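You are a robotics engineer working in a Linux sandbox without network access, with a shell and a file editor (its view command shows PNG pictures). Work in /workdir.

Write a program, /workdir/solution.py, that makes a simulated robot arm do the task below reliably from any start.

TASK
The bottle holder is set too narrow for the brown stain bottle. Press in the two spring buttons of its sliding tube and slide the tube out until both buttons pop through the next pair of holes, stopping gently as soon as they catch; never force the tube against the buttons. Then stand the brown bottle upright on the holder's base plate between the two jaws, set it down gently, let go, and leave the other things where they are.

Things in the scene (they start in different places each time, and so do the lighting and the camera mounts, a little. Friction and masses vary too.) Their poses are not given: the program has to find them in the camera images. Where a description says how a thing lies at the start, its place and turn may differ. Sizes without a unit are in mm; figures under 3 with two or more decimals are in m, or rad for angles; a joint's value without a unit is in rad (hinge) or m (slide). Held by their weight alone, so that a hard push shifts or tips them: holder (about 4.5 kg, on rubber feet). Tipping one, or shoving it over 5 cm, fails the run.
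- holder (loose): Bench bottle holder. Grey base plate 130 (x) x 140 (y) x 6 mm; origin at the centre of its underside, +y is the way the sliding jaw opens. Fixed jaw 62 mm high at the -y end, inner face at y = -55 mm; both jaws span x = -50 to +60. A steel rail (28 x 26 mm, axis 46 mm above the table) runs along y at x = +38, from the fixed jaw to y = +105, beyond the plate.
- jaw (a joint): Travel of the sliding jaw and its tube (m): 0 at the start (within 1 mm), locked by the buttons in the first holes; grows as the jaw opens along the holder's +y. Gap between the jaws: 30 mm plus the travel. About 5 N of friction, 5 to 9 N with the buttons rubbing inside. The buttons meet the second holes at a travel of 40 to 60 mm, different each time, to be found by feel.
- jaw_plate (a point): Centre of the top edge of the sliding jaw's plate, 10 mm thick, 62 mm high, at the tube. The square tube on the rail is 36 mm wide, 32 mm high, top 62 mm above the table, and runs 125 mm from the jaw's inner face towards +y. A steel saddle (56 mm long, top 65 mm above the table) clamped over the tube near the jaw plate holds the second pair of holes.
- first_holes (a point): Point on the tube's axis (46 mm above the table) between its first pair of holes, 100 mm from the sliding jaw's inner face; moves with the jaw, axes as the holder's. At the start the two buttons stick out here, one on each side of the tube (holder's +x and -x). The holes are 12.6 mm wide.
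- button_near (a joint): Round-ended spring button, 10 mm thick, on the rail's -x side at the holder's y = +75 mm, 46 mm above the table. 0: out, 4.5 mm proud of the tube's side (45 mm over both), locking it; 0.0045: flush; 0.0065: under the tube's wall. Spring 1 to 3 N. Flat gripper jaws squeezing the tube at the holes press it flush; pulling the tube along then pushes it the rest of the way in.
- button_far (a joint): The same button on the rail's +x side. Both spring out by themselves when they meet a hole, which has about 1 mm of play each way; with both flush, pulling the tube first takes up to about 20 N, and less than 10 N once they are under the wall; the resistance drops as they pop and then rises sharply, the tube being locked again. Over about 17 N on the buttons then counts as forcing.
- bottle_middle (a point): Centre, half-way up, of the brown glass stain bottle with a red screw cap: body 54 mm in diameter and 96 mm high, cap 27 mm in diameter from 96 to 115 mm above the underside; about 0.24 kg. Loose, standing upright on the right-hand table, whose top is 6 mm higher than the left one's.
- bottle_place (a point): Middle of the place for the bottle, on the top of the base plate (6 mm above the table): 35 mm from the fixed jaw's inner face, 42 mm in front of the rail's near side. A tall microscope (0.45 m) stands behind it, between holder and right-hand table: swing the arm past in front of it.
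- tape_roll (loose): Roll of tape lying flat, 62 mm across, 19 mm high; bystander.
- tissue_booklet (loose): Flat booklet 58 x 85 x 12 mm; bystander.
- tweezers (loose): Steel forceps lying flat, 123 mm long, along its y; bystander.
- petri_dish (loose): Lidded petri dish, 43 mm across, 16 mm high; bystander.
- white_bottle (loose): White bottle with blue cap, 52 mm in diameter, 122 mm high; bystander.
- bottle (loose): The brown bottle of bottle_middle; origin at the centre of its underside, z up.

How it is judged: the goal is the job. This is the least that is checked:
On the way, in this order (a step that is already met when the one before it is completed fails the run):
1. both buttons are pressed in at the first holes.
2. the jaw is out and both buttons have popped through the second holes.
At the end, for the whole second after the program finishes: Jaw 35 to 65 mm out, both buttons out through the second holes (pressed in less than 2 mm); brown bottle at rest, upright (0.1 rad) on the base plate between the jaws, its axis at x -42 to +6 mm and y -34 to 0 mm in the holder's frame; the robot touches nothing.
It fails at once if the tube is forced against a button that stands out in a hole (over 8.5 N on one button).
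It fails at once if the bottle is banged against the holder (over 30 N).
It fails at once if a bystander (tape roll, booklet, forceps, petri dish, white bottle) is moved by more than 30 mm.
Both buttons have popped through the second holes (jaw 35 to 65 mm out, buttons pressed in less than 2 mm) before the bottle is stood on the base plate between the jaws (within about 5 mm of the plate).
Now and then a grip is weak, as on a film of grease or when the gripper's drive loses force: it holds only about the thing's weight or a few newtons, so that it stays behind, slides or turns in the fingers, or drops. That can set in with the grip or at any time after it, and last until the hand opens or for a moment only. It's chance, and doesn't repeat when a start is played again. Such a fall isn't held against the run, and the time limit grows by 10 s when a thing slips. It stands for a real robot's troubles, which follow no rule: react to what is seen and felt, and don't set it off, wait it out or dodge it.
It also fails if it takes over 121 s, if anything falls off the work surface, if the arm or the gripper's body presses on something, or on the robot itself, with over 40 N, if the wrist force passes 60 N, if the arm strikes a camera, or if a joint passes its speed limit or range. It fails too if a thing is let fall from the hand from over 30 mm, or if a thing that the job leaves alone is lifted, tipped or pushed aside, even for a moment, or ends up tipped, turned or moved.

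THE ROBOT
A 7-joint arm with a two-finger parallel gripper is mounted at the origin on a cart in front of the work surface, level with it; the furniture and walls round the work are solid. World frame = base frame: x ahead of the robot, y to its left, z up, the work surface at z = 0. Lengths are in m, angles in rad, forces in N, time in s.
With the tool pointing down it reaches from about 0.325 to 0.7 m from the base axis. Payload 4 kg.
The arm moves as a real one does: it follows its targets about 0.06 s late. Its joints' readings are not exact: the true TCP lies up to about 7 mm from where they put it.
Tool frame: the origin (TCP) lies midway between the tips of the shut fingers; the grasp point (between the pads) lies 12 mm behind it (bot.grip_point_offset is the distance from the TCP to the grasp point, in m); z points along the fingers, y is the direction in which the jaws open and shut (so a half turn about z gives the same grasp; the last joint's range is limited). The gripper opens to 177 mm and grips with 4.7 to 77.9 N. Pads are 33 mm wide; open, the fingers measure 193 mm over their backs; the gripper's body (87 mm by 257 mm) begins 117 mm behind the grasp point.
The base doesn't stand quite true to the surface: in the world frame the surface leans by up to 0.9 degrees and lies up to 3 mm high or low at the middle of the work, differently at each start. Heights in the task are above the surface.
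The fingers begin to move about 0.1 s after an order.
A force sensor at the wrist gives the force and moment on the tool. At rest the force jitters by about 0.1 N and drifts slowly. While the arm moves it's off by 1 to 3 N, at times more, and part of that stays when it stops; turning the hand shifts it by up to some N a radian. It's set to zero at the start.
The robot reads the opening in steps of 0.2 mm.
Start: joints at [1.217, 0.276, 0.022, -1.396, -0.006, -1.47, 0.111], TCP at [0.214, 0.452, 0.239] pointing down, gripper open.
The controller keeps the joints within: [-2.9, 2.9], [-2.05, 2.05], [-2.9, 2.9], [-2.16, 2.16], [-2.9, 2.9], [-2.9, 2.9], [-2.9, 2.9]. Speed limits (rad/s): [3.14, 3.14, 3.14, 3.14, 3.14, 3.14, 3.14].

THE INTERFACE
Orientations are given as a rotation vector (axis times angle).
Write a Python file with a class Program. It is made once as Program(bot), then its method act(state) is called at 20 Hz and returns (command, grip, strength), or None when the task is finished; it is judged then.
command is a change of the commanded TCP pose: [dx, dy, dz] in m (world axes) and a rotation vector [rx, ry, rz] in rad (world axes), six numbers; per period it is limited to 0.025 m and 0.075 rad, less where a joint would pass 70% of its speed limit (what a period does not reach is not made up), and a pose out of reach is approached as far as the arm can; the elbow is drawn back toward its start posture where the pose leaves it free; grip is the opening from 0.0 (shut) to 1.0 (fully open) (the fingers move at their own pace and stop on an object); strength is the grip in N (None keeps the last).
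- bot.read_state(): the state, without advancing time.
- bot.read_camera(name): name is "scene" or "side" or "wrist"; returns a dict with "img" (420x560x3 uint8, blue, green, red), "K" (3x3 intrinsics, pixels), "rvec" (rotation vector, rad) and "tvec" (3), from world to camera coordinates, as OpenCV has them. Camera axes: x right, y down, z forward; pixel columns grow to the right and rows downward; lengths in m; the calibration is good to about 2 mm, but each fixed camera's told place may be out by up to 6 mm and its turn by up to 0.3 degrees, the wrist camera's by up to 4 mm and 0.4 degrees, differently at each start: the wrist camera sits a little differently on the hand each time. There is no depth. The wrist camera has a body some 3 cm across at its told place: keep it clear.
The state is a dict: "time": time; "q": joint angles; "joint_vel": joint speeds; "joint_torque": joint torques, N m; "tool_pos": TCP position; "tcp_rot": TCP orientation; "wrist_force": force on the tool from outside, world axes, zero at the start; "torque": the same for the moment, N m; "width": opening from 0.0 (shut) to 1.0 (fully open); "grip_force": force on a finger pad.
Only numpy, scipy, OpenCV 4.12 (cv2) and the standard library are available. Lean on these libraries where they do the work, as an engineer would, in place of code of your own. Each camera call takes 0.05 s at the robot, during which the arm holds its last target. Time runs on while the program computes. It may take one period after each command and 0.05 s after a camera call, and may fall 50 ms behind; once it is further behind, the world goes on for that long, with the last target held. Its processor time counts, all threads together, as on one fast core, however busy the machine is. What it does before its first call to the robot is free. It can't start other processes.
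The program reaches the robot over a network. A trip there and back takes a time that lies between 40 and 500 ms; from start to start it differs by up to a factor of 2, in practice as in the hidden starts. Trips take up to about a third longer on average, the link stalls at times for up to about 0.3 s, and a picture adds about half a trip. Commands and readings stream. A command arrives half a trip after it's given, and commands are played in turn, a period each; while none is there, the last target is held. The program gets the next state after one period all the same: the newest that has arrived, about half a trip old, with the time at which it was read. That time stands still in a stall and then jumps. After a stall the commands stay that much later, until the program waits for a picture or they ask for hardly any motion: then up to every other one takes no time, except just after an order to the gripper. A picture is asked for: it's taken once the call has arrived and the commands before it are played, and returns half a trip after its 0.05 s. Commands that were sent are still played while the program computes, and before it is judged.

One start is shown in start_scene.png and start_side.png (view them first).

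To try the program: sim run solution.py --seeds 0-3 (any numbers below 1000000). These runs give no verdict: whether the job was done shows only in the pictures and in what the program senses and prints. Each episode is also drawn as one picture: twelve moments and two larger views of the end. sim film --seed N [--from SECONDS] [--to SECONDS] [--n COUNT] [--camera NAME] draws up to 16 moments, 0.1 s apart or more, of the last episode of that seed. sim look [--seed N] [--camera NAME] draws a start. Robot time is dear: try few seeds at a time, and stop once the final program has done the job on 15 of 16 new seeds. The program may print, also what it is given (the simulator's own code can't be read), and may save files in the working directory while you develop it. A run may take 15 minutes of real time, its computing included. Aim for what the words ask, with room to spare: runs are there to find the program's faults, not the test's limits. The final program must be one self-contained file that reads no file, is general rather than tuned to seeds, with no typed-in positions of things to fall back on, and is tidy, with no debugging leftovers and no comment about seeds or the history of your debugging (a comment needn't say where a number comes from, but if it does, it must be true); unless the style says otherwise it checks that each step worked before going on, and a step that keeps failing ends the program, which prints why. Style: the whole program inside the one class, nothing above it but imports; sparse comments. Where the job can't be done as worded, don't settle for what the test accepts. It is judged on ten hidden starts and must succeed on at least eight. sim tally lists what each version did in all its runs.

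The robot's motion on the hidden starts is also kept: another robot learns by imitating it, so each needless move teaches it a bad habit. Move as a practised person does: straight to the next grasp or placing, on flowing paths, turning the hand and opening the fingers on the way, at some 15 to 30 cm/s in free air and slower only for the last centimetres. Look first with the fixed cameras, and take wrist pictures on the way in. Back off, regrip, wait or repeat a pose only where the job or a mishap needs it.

View /workdir/start_scene.png

View /workdir/start_side.png

```bash
cd /workdir; ls -la; sim --help; sim run --help; sim look --help; sim film --help; nproc; python3 -V
```

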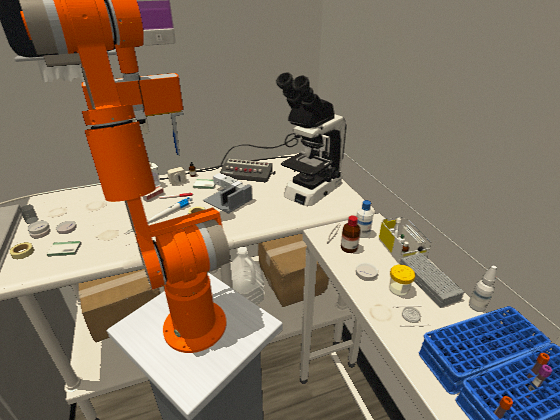

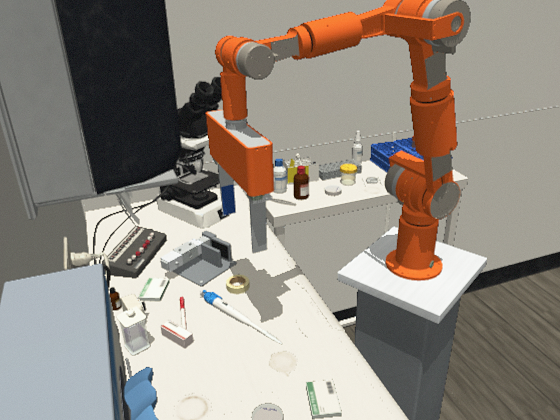

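```text
total 788
drwxr-xr-x  3 agent agent   4096 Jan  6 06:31 .
drwxr-xr-x 23 root  root    4096 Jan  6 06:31 ..
drwxr-xr-x  2 agent agent   4096 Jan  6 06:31 pics
-rw-r--r--  1 agent agent 408460 Jan  1  1970 start_scene.png
-rw-r--r--  1 agent agent 382785 Jan  1  1970 start_side.png
usage: sim [-h] {run,look,film,tally} ...

positional arguments:
  {run,look,film,tally}

options:
  -h, --help            show this help message and exit
usage: sim run [-h] [--seeds SEEDS] [--film] program

positional arguments:
  program

options:
  -h, --help     show this help message and exit
  --seeds SEEDS
  --film
usage: sim look [-h] [--seed SEED] [--camera CAMERA]

options:
  -h, --help       show this help message and exit
  --seed SEED
  --camera CAMERA
usage: sim film [-h] [--seed SEED] [--from START] [--to STOP] [--n N]
                [--camera CAMERA]

options:
  -h, --help       show this help message and exit
  --seed SEED
  --from START
  --to STOP
  --n N
  --camera CAMERA
4
Python 3.13.15
```

```bash
cd /workdir; for s in 0 1 2; do for c in scene side wrist; do sim look --seed $s --camera $c; done; done; ls pics; python3 -c "import matplotlib, PIL; print('ok')"; pip list 2>/dev/null
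```

```text
picture: /workdir/pics/look_1.png
picture: /workdir/pics/look_2.png
picture: /workdir/pics/look_3.png
picture: /workdir/pics/look_4.png
picture: /workdir/pics/look_5.png
picture: /workdir/pics/look_6.png
picture: /workdir/pics/look_7.png
picture: /workdir/pics/look_8.png
picture: /workdir/pics/look_9.png
look_1.png
look_2.png
look_3.png
look_4.png
look_5.png
look_6.png
look_7.png
look_8.png
look_9.png
Traceback (most recent call last):
  File "<string>", line 1, in <module>
    import matplotlib, PIL; print('ok')
    ^^^^^^^^^^^^^^^^^^^^^^
ModuleNotFoundError: No module named 'matplotlib'
```

```bash
cd /workdir; python3 -c "
import cv2,numpy as np
im=[cv2.imread(f'pics/look_{i}.png') for i in range(1,10)]
print([i.shape for i in im])
cv2.imwrite('m.png',np.vstack([np.hstack(im[3*k:3*k+3]) for k in range(3)]))"
```

View /workdir/m.png

```text
[(420, 560, 3), (420, 560, 3), (420, 560, 3), (420, 560, 3), (420, 560, 3), (420, 560, 3), (420, 560, 3), (420, 560, 3), (420, 560, 3)]
```

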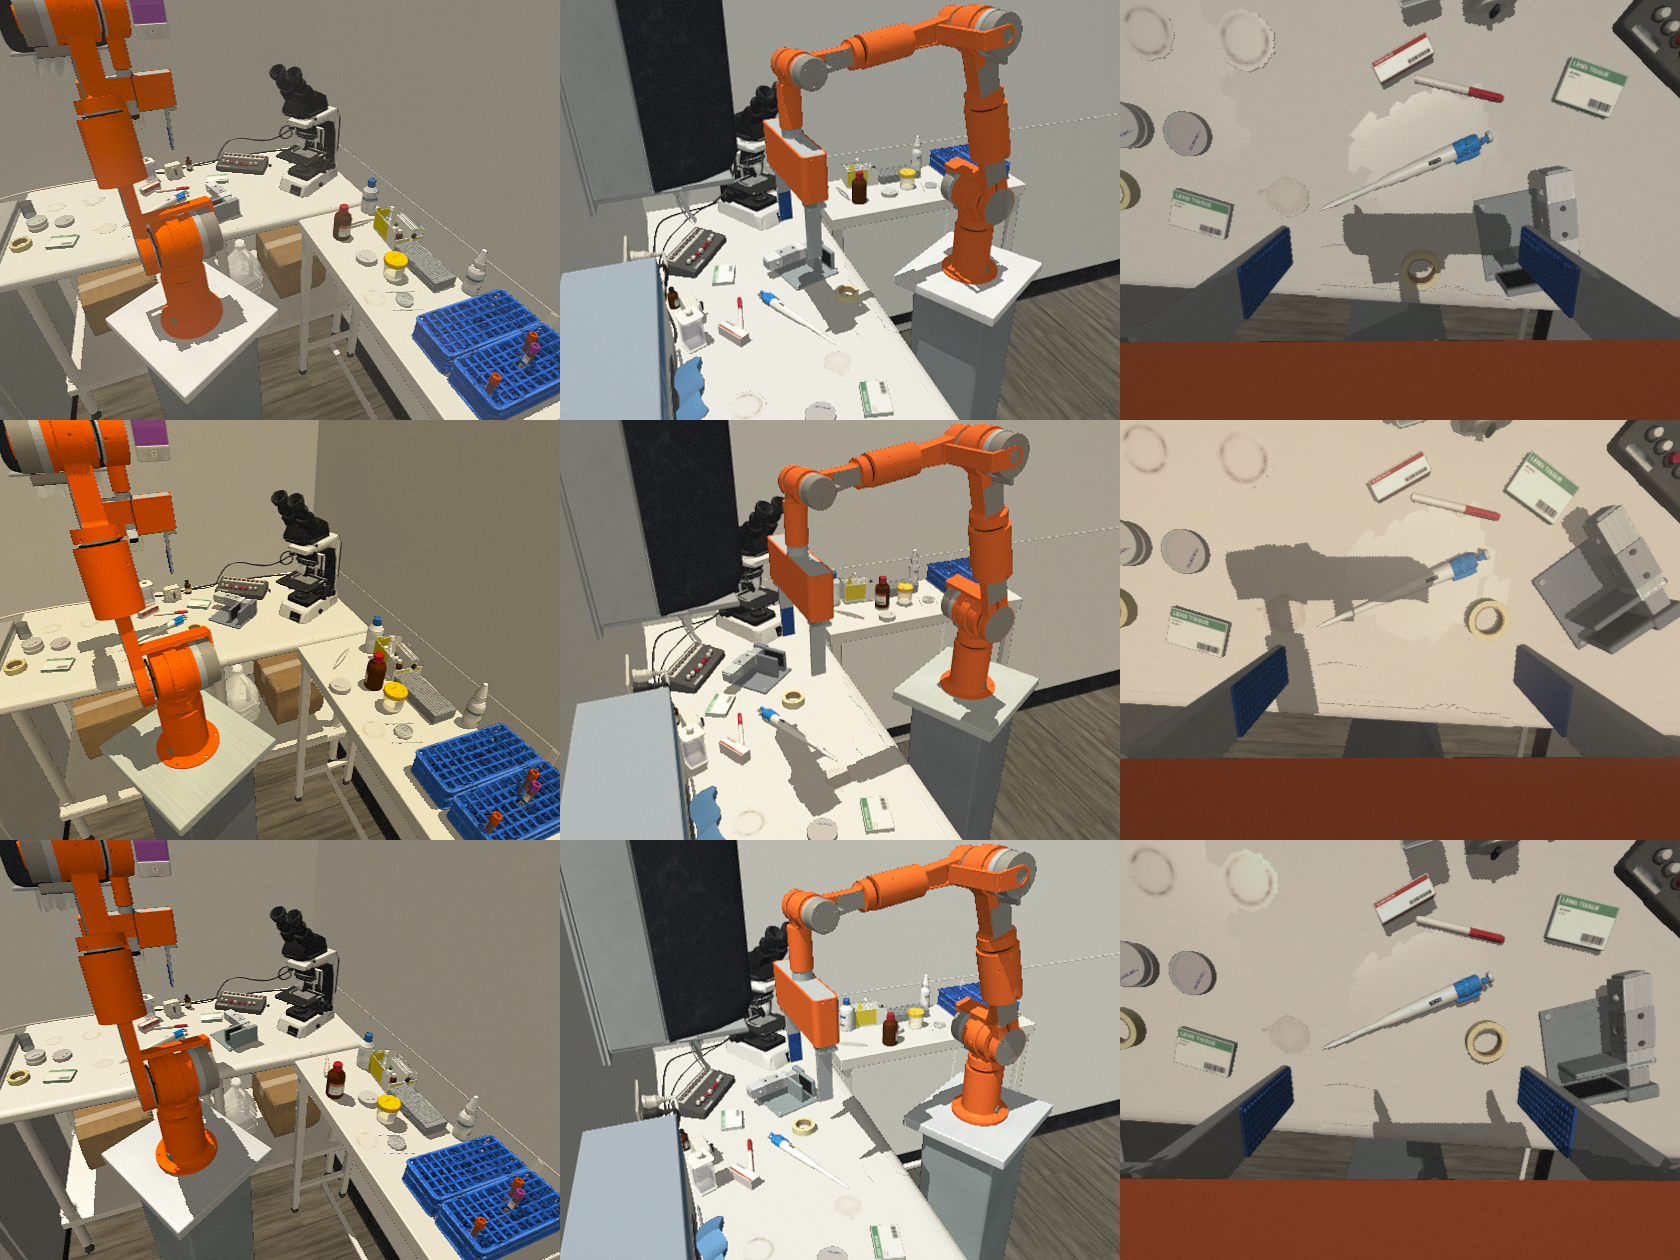

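```bash
cd /workdir; mkdir -p data; cat > probe0.py <<'E'
import numpy as np, pickle, os, time
class Program:
    def __init__(s,bot):
        s.bot=bot
        print([a for a in dir(bot) if not a.startswith('_')], bot.grip_point_offset)
    def act(s,st):
        d={'st':st}
        for c in ('scene','side','wrist'):
            d[c]=s.bot.read_camera(c); print(c,s.bot.read_state()['time'])
        n=len(os.listdir('/workdir/data'))
        pickle.dump(d,open(f'/workdir/data/s{n}.pkl','wb'))
        np.set_printoptions(precision=4,suppress=True)
        print(st)
        for c in ('scene','side','wrist'): print({k:v for k,v in d[c].items() if k!='img'})
        return None
E
sim run probe0.py --seeds 0-3; ls data
```

```text
seed 0: ran (3.03 s)
  peaks (forces smoothed over 0.04 s; joint_speed as a share of its limit): {'wrist_N': 0.01, 'joint_speed': 0.0}
  printed:
    ['MotionError', 'grip_point_offset', 'read_camera', 'read_state'] 0.0115
    scene 0.4
    side 0.9833
    wrist 1.5583
    {'time': 0.0, 'q': array([ 1.2185,  0.2798,  0.0262, -1.3963, -0.004 , -1.4678,  0.1118]), 'joint_vel': array([-0.0032, -0.0013, -0.0026,  0.0006,  0.0015,  0.0045,  0.0006]), 'joint_torque': array([ -0.0943, -21.6907,  -0.8003,  15.3471,  -1.0261,  -0.0818,
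             0.0145]), 'tool_pos': array([0.2115, 0.454 , 0.2362]), 'tcp_rot': array([-2.6506, -1.6844,  0.006 ]), 'wrist_force': array([0., 0., 0.]), 'torque': array([-0.0019, -0.0012, -0.0029]), 'grip_force': 0.0, 'width': 0.9998647125140925}
    {'K': array([[364.2937,   0.    , 273.185 ],
           [  0.    , 364.2937, 210.532 ],
           [  0.    ,   0.    ,   1.    ]]), 'rvec': array([ 1.9786, -0.9462,  0.4636]), 'tvec': array([-0.2052,  0.2637,  0.9265])}
    {'K': array([[513.8637,   0.    , 279.2292],
           [  0.    , 513.8637, 211.1664],
           [  0.    ,   0.    ,   1.    ]]), 'rvec': array([ 0.8188, -2.2773,  1.3499]), 'tvec': array([0.3675, 0.1528, 1.4566])}
    {'K': array([[300.991 ,   0.    , 279.1873],
           [  0.    , 300.991 , 207.6452],
           [  0.    ,   0.    ,   1.    ]]), 'rvec': array([-2.8313,  0.6311,  0.0823]), 'tvec': array([0.0053, 0.4553, 0.5878])}
seed 1: ran (2.39 s)
  peaks (forces smoothed over 0.04 s; joint_speed as a share of its limit): {'wrist_N': 0.55, 'joint_speed': 0.0}
  printed:
    ['MotionError', 'grip_point_offset', 'read_camera', 'read_state'] 0.0115
    scene 0.2667
    side 0.6333
    wrist 0.9917
    {'time': 0.0, 'q': array([ 1.2189,  0.2798,  0.0262, -1.4   , -0.0061, -1.4679,  0.1112]), 'joint_vel': array([ 0.0012,  0.0037,  0.0065, -0.0003,  0.0032,  0.0024,  0.0024]), 'joint_torque': array([ -0.3043, -21.3346,  -0.9219,  11.5839,  -1.598 ,  -0.004 ,
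             0.0138]), 'tool_pos': array([0.2116, 0.4523, 0.235 ]), 'tcp_rot': array([ 2.648 ,  1.6853, -0.0084]), 'wrist_force': array([0., 0., 0.]), 'torque': array([ 0.0029, -0.0065,  0.0019]), 'grip_force': 0.0, 'width': 0.9998647125140925}
    {'K': array([[364.2937,   0.    , 273.185 ],
           [  0.    , 364.2937, 210.532 ],
           [  0.    ,   0.    ,   1.    ]]), 'rvec': array([ 2.0011, -0.9298,  0.479 ]), 'tvec': array([-0.2135,  0.2812,  0.9071])}
    {'K': array([[513.8637,   0.    , 279.2292],
           [  0.    , 513.8637, 211.1664],
           [  0.    ,   0.    ,   1.    ]]), 'rvec': array([ 0.8303, -2.3086,  1.3535]), 'tvec': array([0.3614, 0.1544, 1.471 ])}
    {'K': array([[300.991 ,   0.    , 279.1873],
           [  0.    , 300.991 , 207.6452],
           [  0.    ,   0.    ,   1.    ]]), 'rvec': array([-2.8276,  0.6287,  0.0796]), 'tvec': array([0.0033, 0.4528, 0.5877])}
seed 2: ran (2.48 s)
  peaks (forces smoothed over 0.04 s; joint_speed as a share of its limit): {'wrist_N': 0.03, 'joint_speed': 0.0}
  printed:
    ['MotionError', 'grip_point_offset', 'read_camera', 'read_state'] 0.0115
    scene 0.275
    side 0.675
    wrist 1.0583
    {'time': 0.0, 'q': array([ 1.2181,  0.2799,  0.0261, -1.3963, -0.004 , -1.4677,  0.1119]), 'joint_vel': array([ 0.0013,  0.001 ,  0.0014, -0.0014,  0.0013,  0.0006,  0.0001]), 'joint_torque': array([ -0.0167, -21.7752,  -0.9817,  15.3326,  -1.021 ,  -0.1007,
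             0.0088]), 'tool_pos': array([0.2118, 0.4539, 0.2362]), 'tcp_rot': array([-2.651 , -1.6837,  0.0059]), 'wrist_force': array([0., 0., 0.]), 'torque': array([ 0.0007,  0.0038, -0.002 ]), 'grip_force': 0.0, 'width': 0.9998647125140925}
    {'K': array([[364.2937,   0.    , 273.185 ],
           [  0.    , 364.2937, 210.532 ],
           [  0.    ,   0.    ,   1.    ]]), 'rvec': array([ 1.9965, -0.9181,  0.488 ]), 'tvec': array([-0.216 ,  0.2545,  0.9316])}
    {'K': array([[513.8637,   0.    , 279.2292],
           [  0.    , 513.8637, 211.1664],
           [  0.    ,   0.    ,   1.    ]]), 'rvec': array([ 0.8202, -2.2739,  1.3284]), 'tvec': array([0.4041, 0.1579, 1.4463])}
    {'K': array([[300.991 ,   0.    , 279.1873],
           [  0.    , 300.991 , 207.6452],
           [  0.    ,   0.    ,   1.    ]]), 'rvec': array([-2.8311,  0.6319,  0.0823]), 'tvec': array([0.0054, 0.4554, 0.5878])}
seed 3: ran (3.02 s)
  peaks (forces smoothed over 0.04 s; joint_speed as a share of its limit): {'wrist_N': 0.06, 'joint_speed': 0.0}
  printed:
    ['MotionError', 'grip_point_offset', 'read_camera', 'read_state'] 0.0115
    scene 0.3833
    side 0.9667
    wrist 1.55
    {'time': 0.0, 'q': array([ 1.2151,  0.2799,  0.026 , -1.3963, -0.0059, -1.4677,  0.1132]), 'joint_vel': array([ 0.0012,  0.0018,  0.0003, -0.0011,  0.0006, -0.0013, -0.0001]), 'joint_torque': array([  0.4865, -21.7057,  -0.7398,  15.3334,  -1.6359,  -0.0392,
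             0.0176]), 'tool_pos': array([0.2139, 0.453 , 0.2363]), 'tcp_rot': array([ 2.6551,  1.6785, -0.0039]), 'wrist_force': array([0., 0., 0.]), 'torque': array([-0.0019, -0.0026, -0.004 ]), 'grip_force': 0.0, 'width': 0.9998647125140925}
    {'K': array([[364.2937,   0.    , 273.185 ],
           [  0.    , 364.2937, 210.532 ],
           [  0.    ,   0.    ,   1.    ]]), 'rvec': array([ 2.0101, -0.8663,  0.5102]), 'tvec': array([-0.2096,  0.2602,  0.9192])}
    {'K': array([[513.8637,   0.    , 279.2292],
           [  0.    , 513.8637, 211.1664],
           [  0.    ,   0.    ,   1.    ]]), 'rvec': array([ 0.8873, -2.2542,  1.3586]), 'tvec': array([0.3796, 0.1619, 1.4529])}
    {'K': array([[300.991 ,   0.    , 279.1873],
           [  0.    , 300.991 , 207.6452],
           [  0.    ,   0.    ,   1.    ]]), 'rvec': array([-2.8297,  0.6381,  0.0797]), 'tvec': array([0.0045, 0.4556, 0.5878])}
4 run
s0.pkl
s1.pkl
s2.pkl
s3.pkl
```

```bash
cd /workdir; cat > v0.py <<'E'
import pickle,cv2,numpy as np
from scipy.spatial.transform import Rotation as R
np.set_printoptions(precision=4,suppress=True)
rows=[]
for i in range(4):
    d=pickle.load(open(f'data/s{i}.pkl','rb'))
    row=[]
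    for c in ('scene','side','wrist'):
        Rm=R.from_rotvec(d[c]['rvec']).as_matrix(); C=-Rm.T@d[c]['tvec']
        print(c,C)
        if c=='wrist':
            Rt=R.from_rotvec(d['st']['tcp_rot']).as_matrix()
            print(Rt, Rt.T@(C-d['st']['tool_pos']), Rt.T@Rm.T)
        P=np.array([0.43,0.27,0.03]); u=d[c]['K']@(Rm@P+d[c]['tvec']); u=u[:2]/u[2]
        h={'scene':50,'side':60,'wrist':90}[c]
        row.append(cv2.resize(cv2.getRectSubPix(d[c]['img'],(2*h,2*h),tuple(np.round(u)+.5)),(500,500),interpolation=cv2.INTER_CUBIC))
    rows.append(np.hstack(row))
cv2.imwrite('m.png',np.vstack(rows))
E
python3 v0.py
```

View /workdir/m.png

```text
scene [-0.3072 -0.5539  0.7391]
side [-0.4854  1.1637  0.8534]
wrist [0.2447 0.5304 0.4575]
[[ 0.4234  0.9059 -0.003 ]
 [ 0.9059 -0.4234 -0.0052]
 [-0.006  -0.0005 -1.    ]] [ 0.0835 -0.0032 -0.223 ] [[-0.0004 -0.9704 -0.2415]
 [ 1.     -0.0004 -0.    ]
 [-0.0001 -0.2415  0.9704]]
scene [-0.3391 -0.5808  0.7259]
side [-0.4931  1.1492  0.8462]
wrist [0.2452 0.531  0.4591]
[[ 0.4252  0.9051 -0.0038]
 [ 0.9051 -0.4252 -0.0011]
 [-0.0026 -0.0029 -1.    ]] [ 0.0835 -0.0032 -0.2231] [[-0.0004 -0.9705 -0.2413]
 [ 1.     -0.0004 -0.    ]
 [-0.0001 -0.2413  0.9705]]
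scene [-0.3323 -0.5789  0.7242]
side [-0.5133  1.1512  0.8316]
wrist [0.245  0.5312 0.4591]
[[ 0.4247  0.9053 -0.0038]
 [ 0.9053 -0.4247 -0.0011]
 [-0.0026 -0.003  -1.    ]] [ 0.0835 -0.0032 -0.2231] [[-0.0004 -0.9705 -0.2412]
 [ 1.     -0.0004 -0.    ]
 [-0.0001 -0.2412  0.9705]]
scene [-0.3385 -0.5646  0.7233]
side [-0.5262  1.152   0.8229]
wrist [0.2473 0.5301 0.4592]
[[ 0.4289  0.9033 -0.0019]
 [ 0.9033 -0.4289 -0.0017]
 [-0.0023 -0.001  -1.    ]] [ 0.0835 -0.0031 -0.2232] [[-0.0003 -0.9705 -0.2412]
 [ 1.     -0.0004  0.0003]
 [-0.0004 -0.2412  0.9705]]
```

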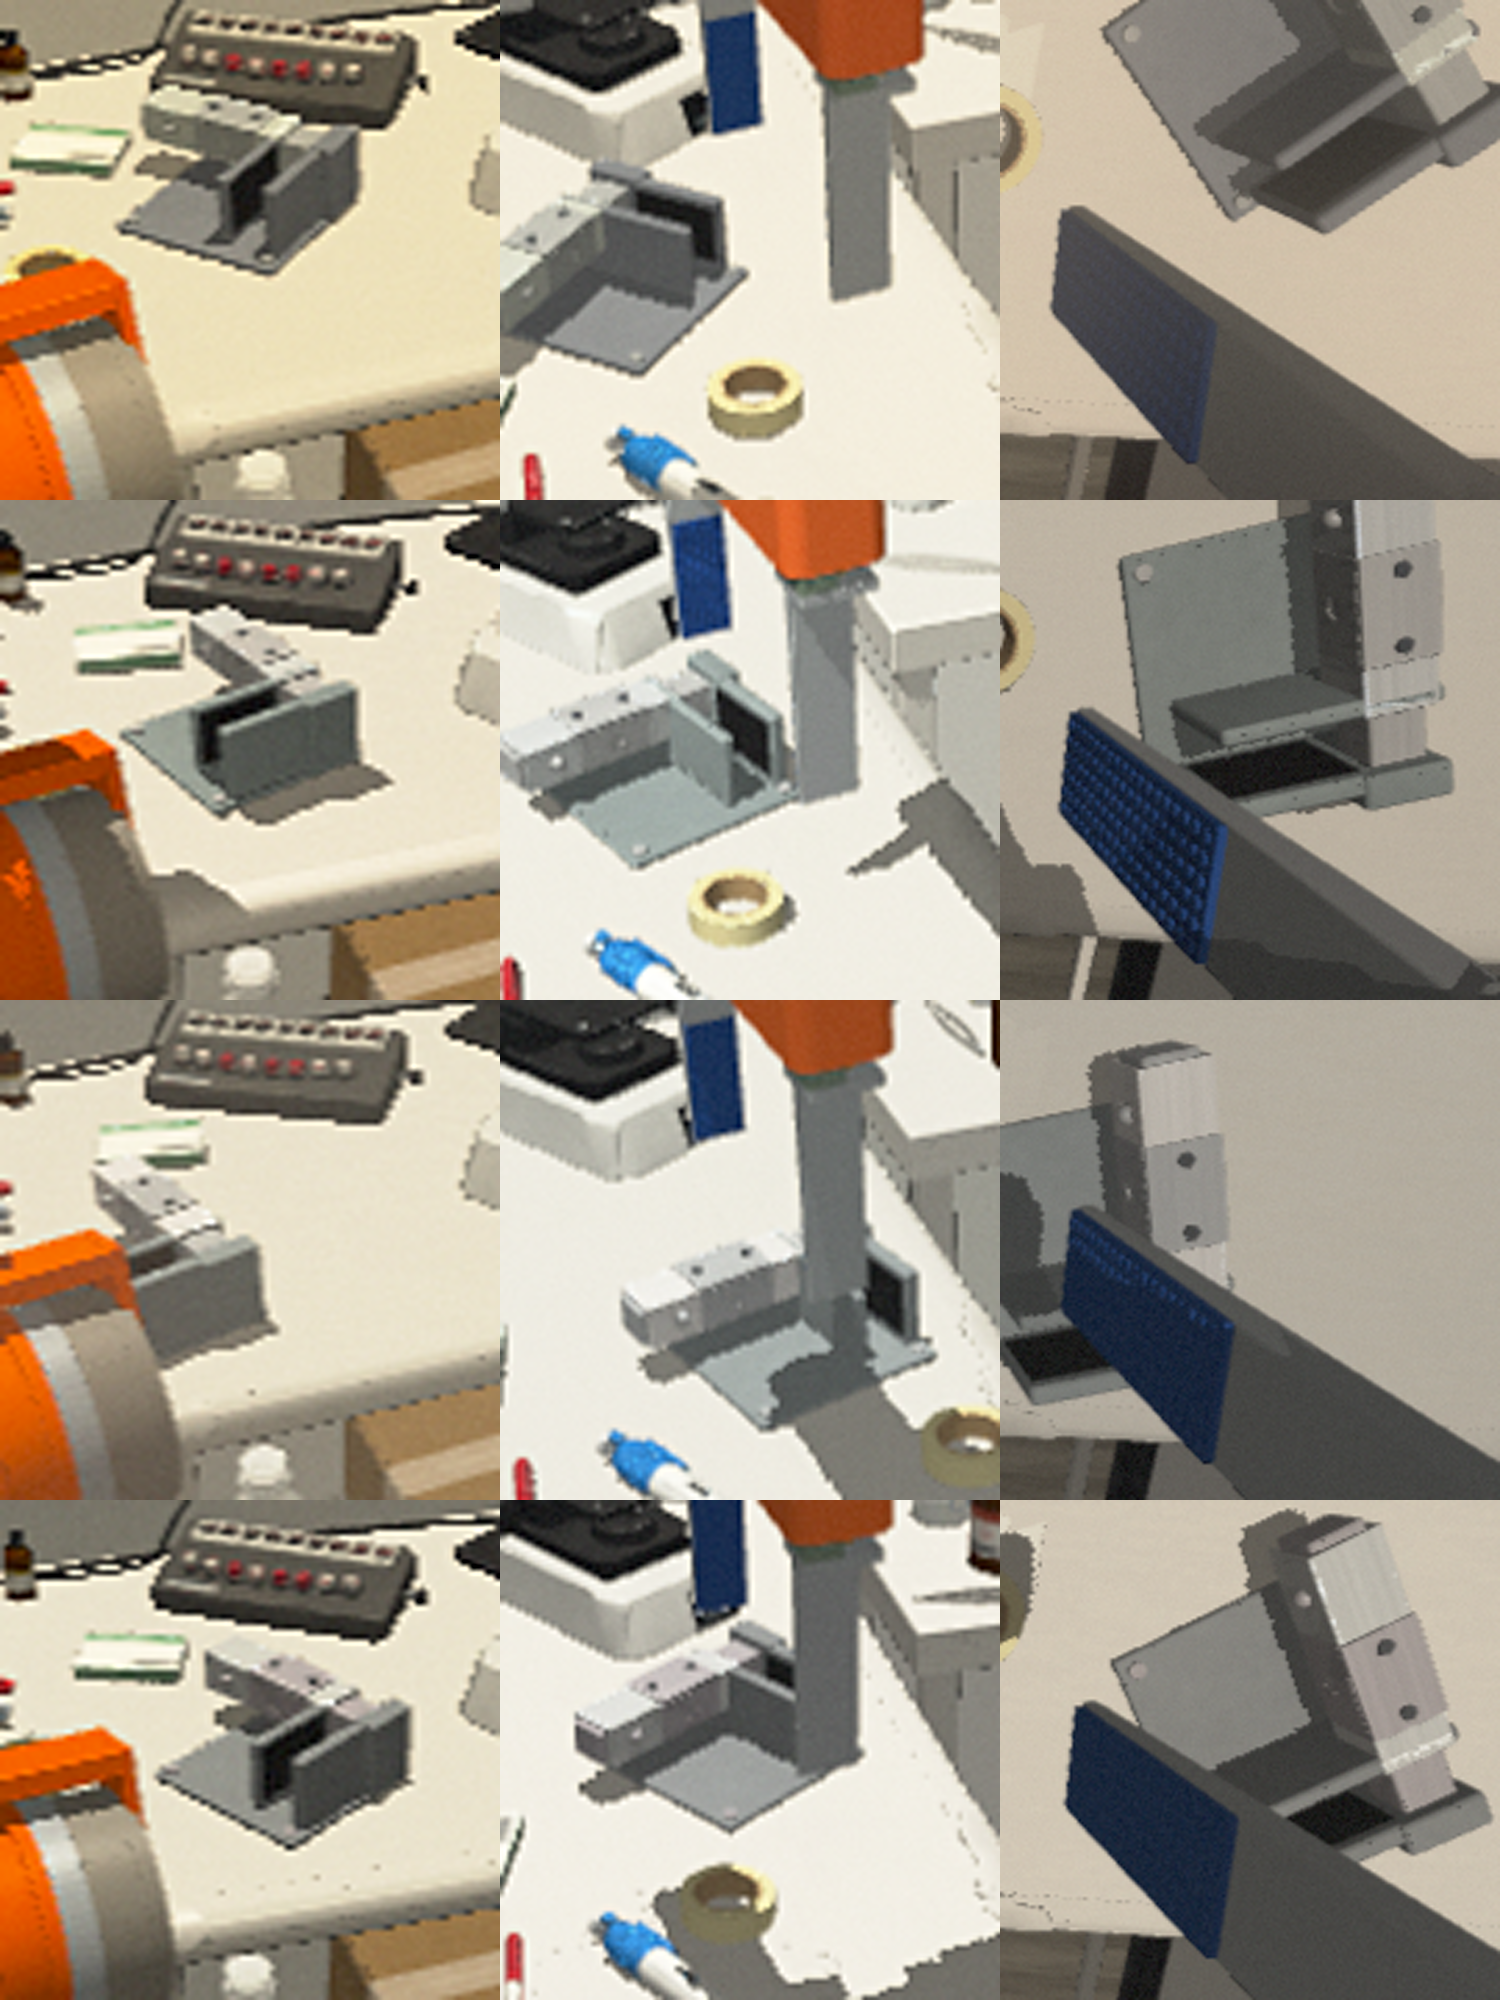

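```bash
cd /workdir; cat > v1.py <<'E'
import pickle,cv2,numpy as np
from scipy.spatial.transform import Rotation as R
def ortho(c,z,x0=-0.1,x1=0.9,y0=-0.7,y1=0.7,res=0.002):
    Rm=R.from_rotvec(c['rvec']).as_matrix()
    A=np.array([[0,-res,x1],[-res,0,y1],[0,0,z]])
    M=Rm@A; M[:,2]+=c['tvec']
    im=cv2.warpPerspective(c['img'],c['K']@M,(int((y1-y0)/res),int((x1-x0)/res)),flags=cv2.WARP_INVERSE_MAP|cv2.INTER_LINEAR)
    for x in np.arange(0,x1,0.1):
        for y in np.arange(y0,y1,0.1):
            cv2.circle(im,(int((y1-y)/res),int((x1-x)/res)),4 if abs(x)+abs(y)<1e-6 else 2,(0,255,0) if abs(y)>1e-6 else (255,0,255),-1)
    return im
rows=[]
for i in range(3):
    d=pickle.load(open(f'data/s{i}.pkl','rb'))
    rows.append(np.hstack([ortho(d[c],0.003) for c in ('scene','side')]))
cv2.imwrite('m.png',np.vstack(rows))
E
python3 v1.py
```

View /workdir/m.png

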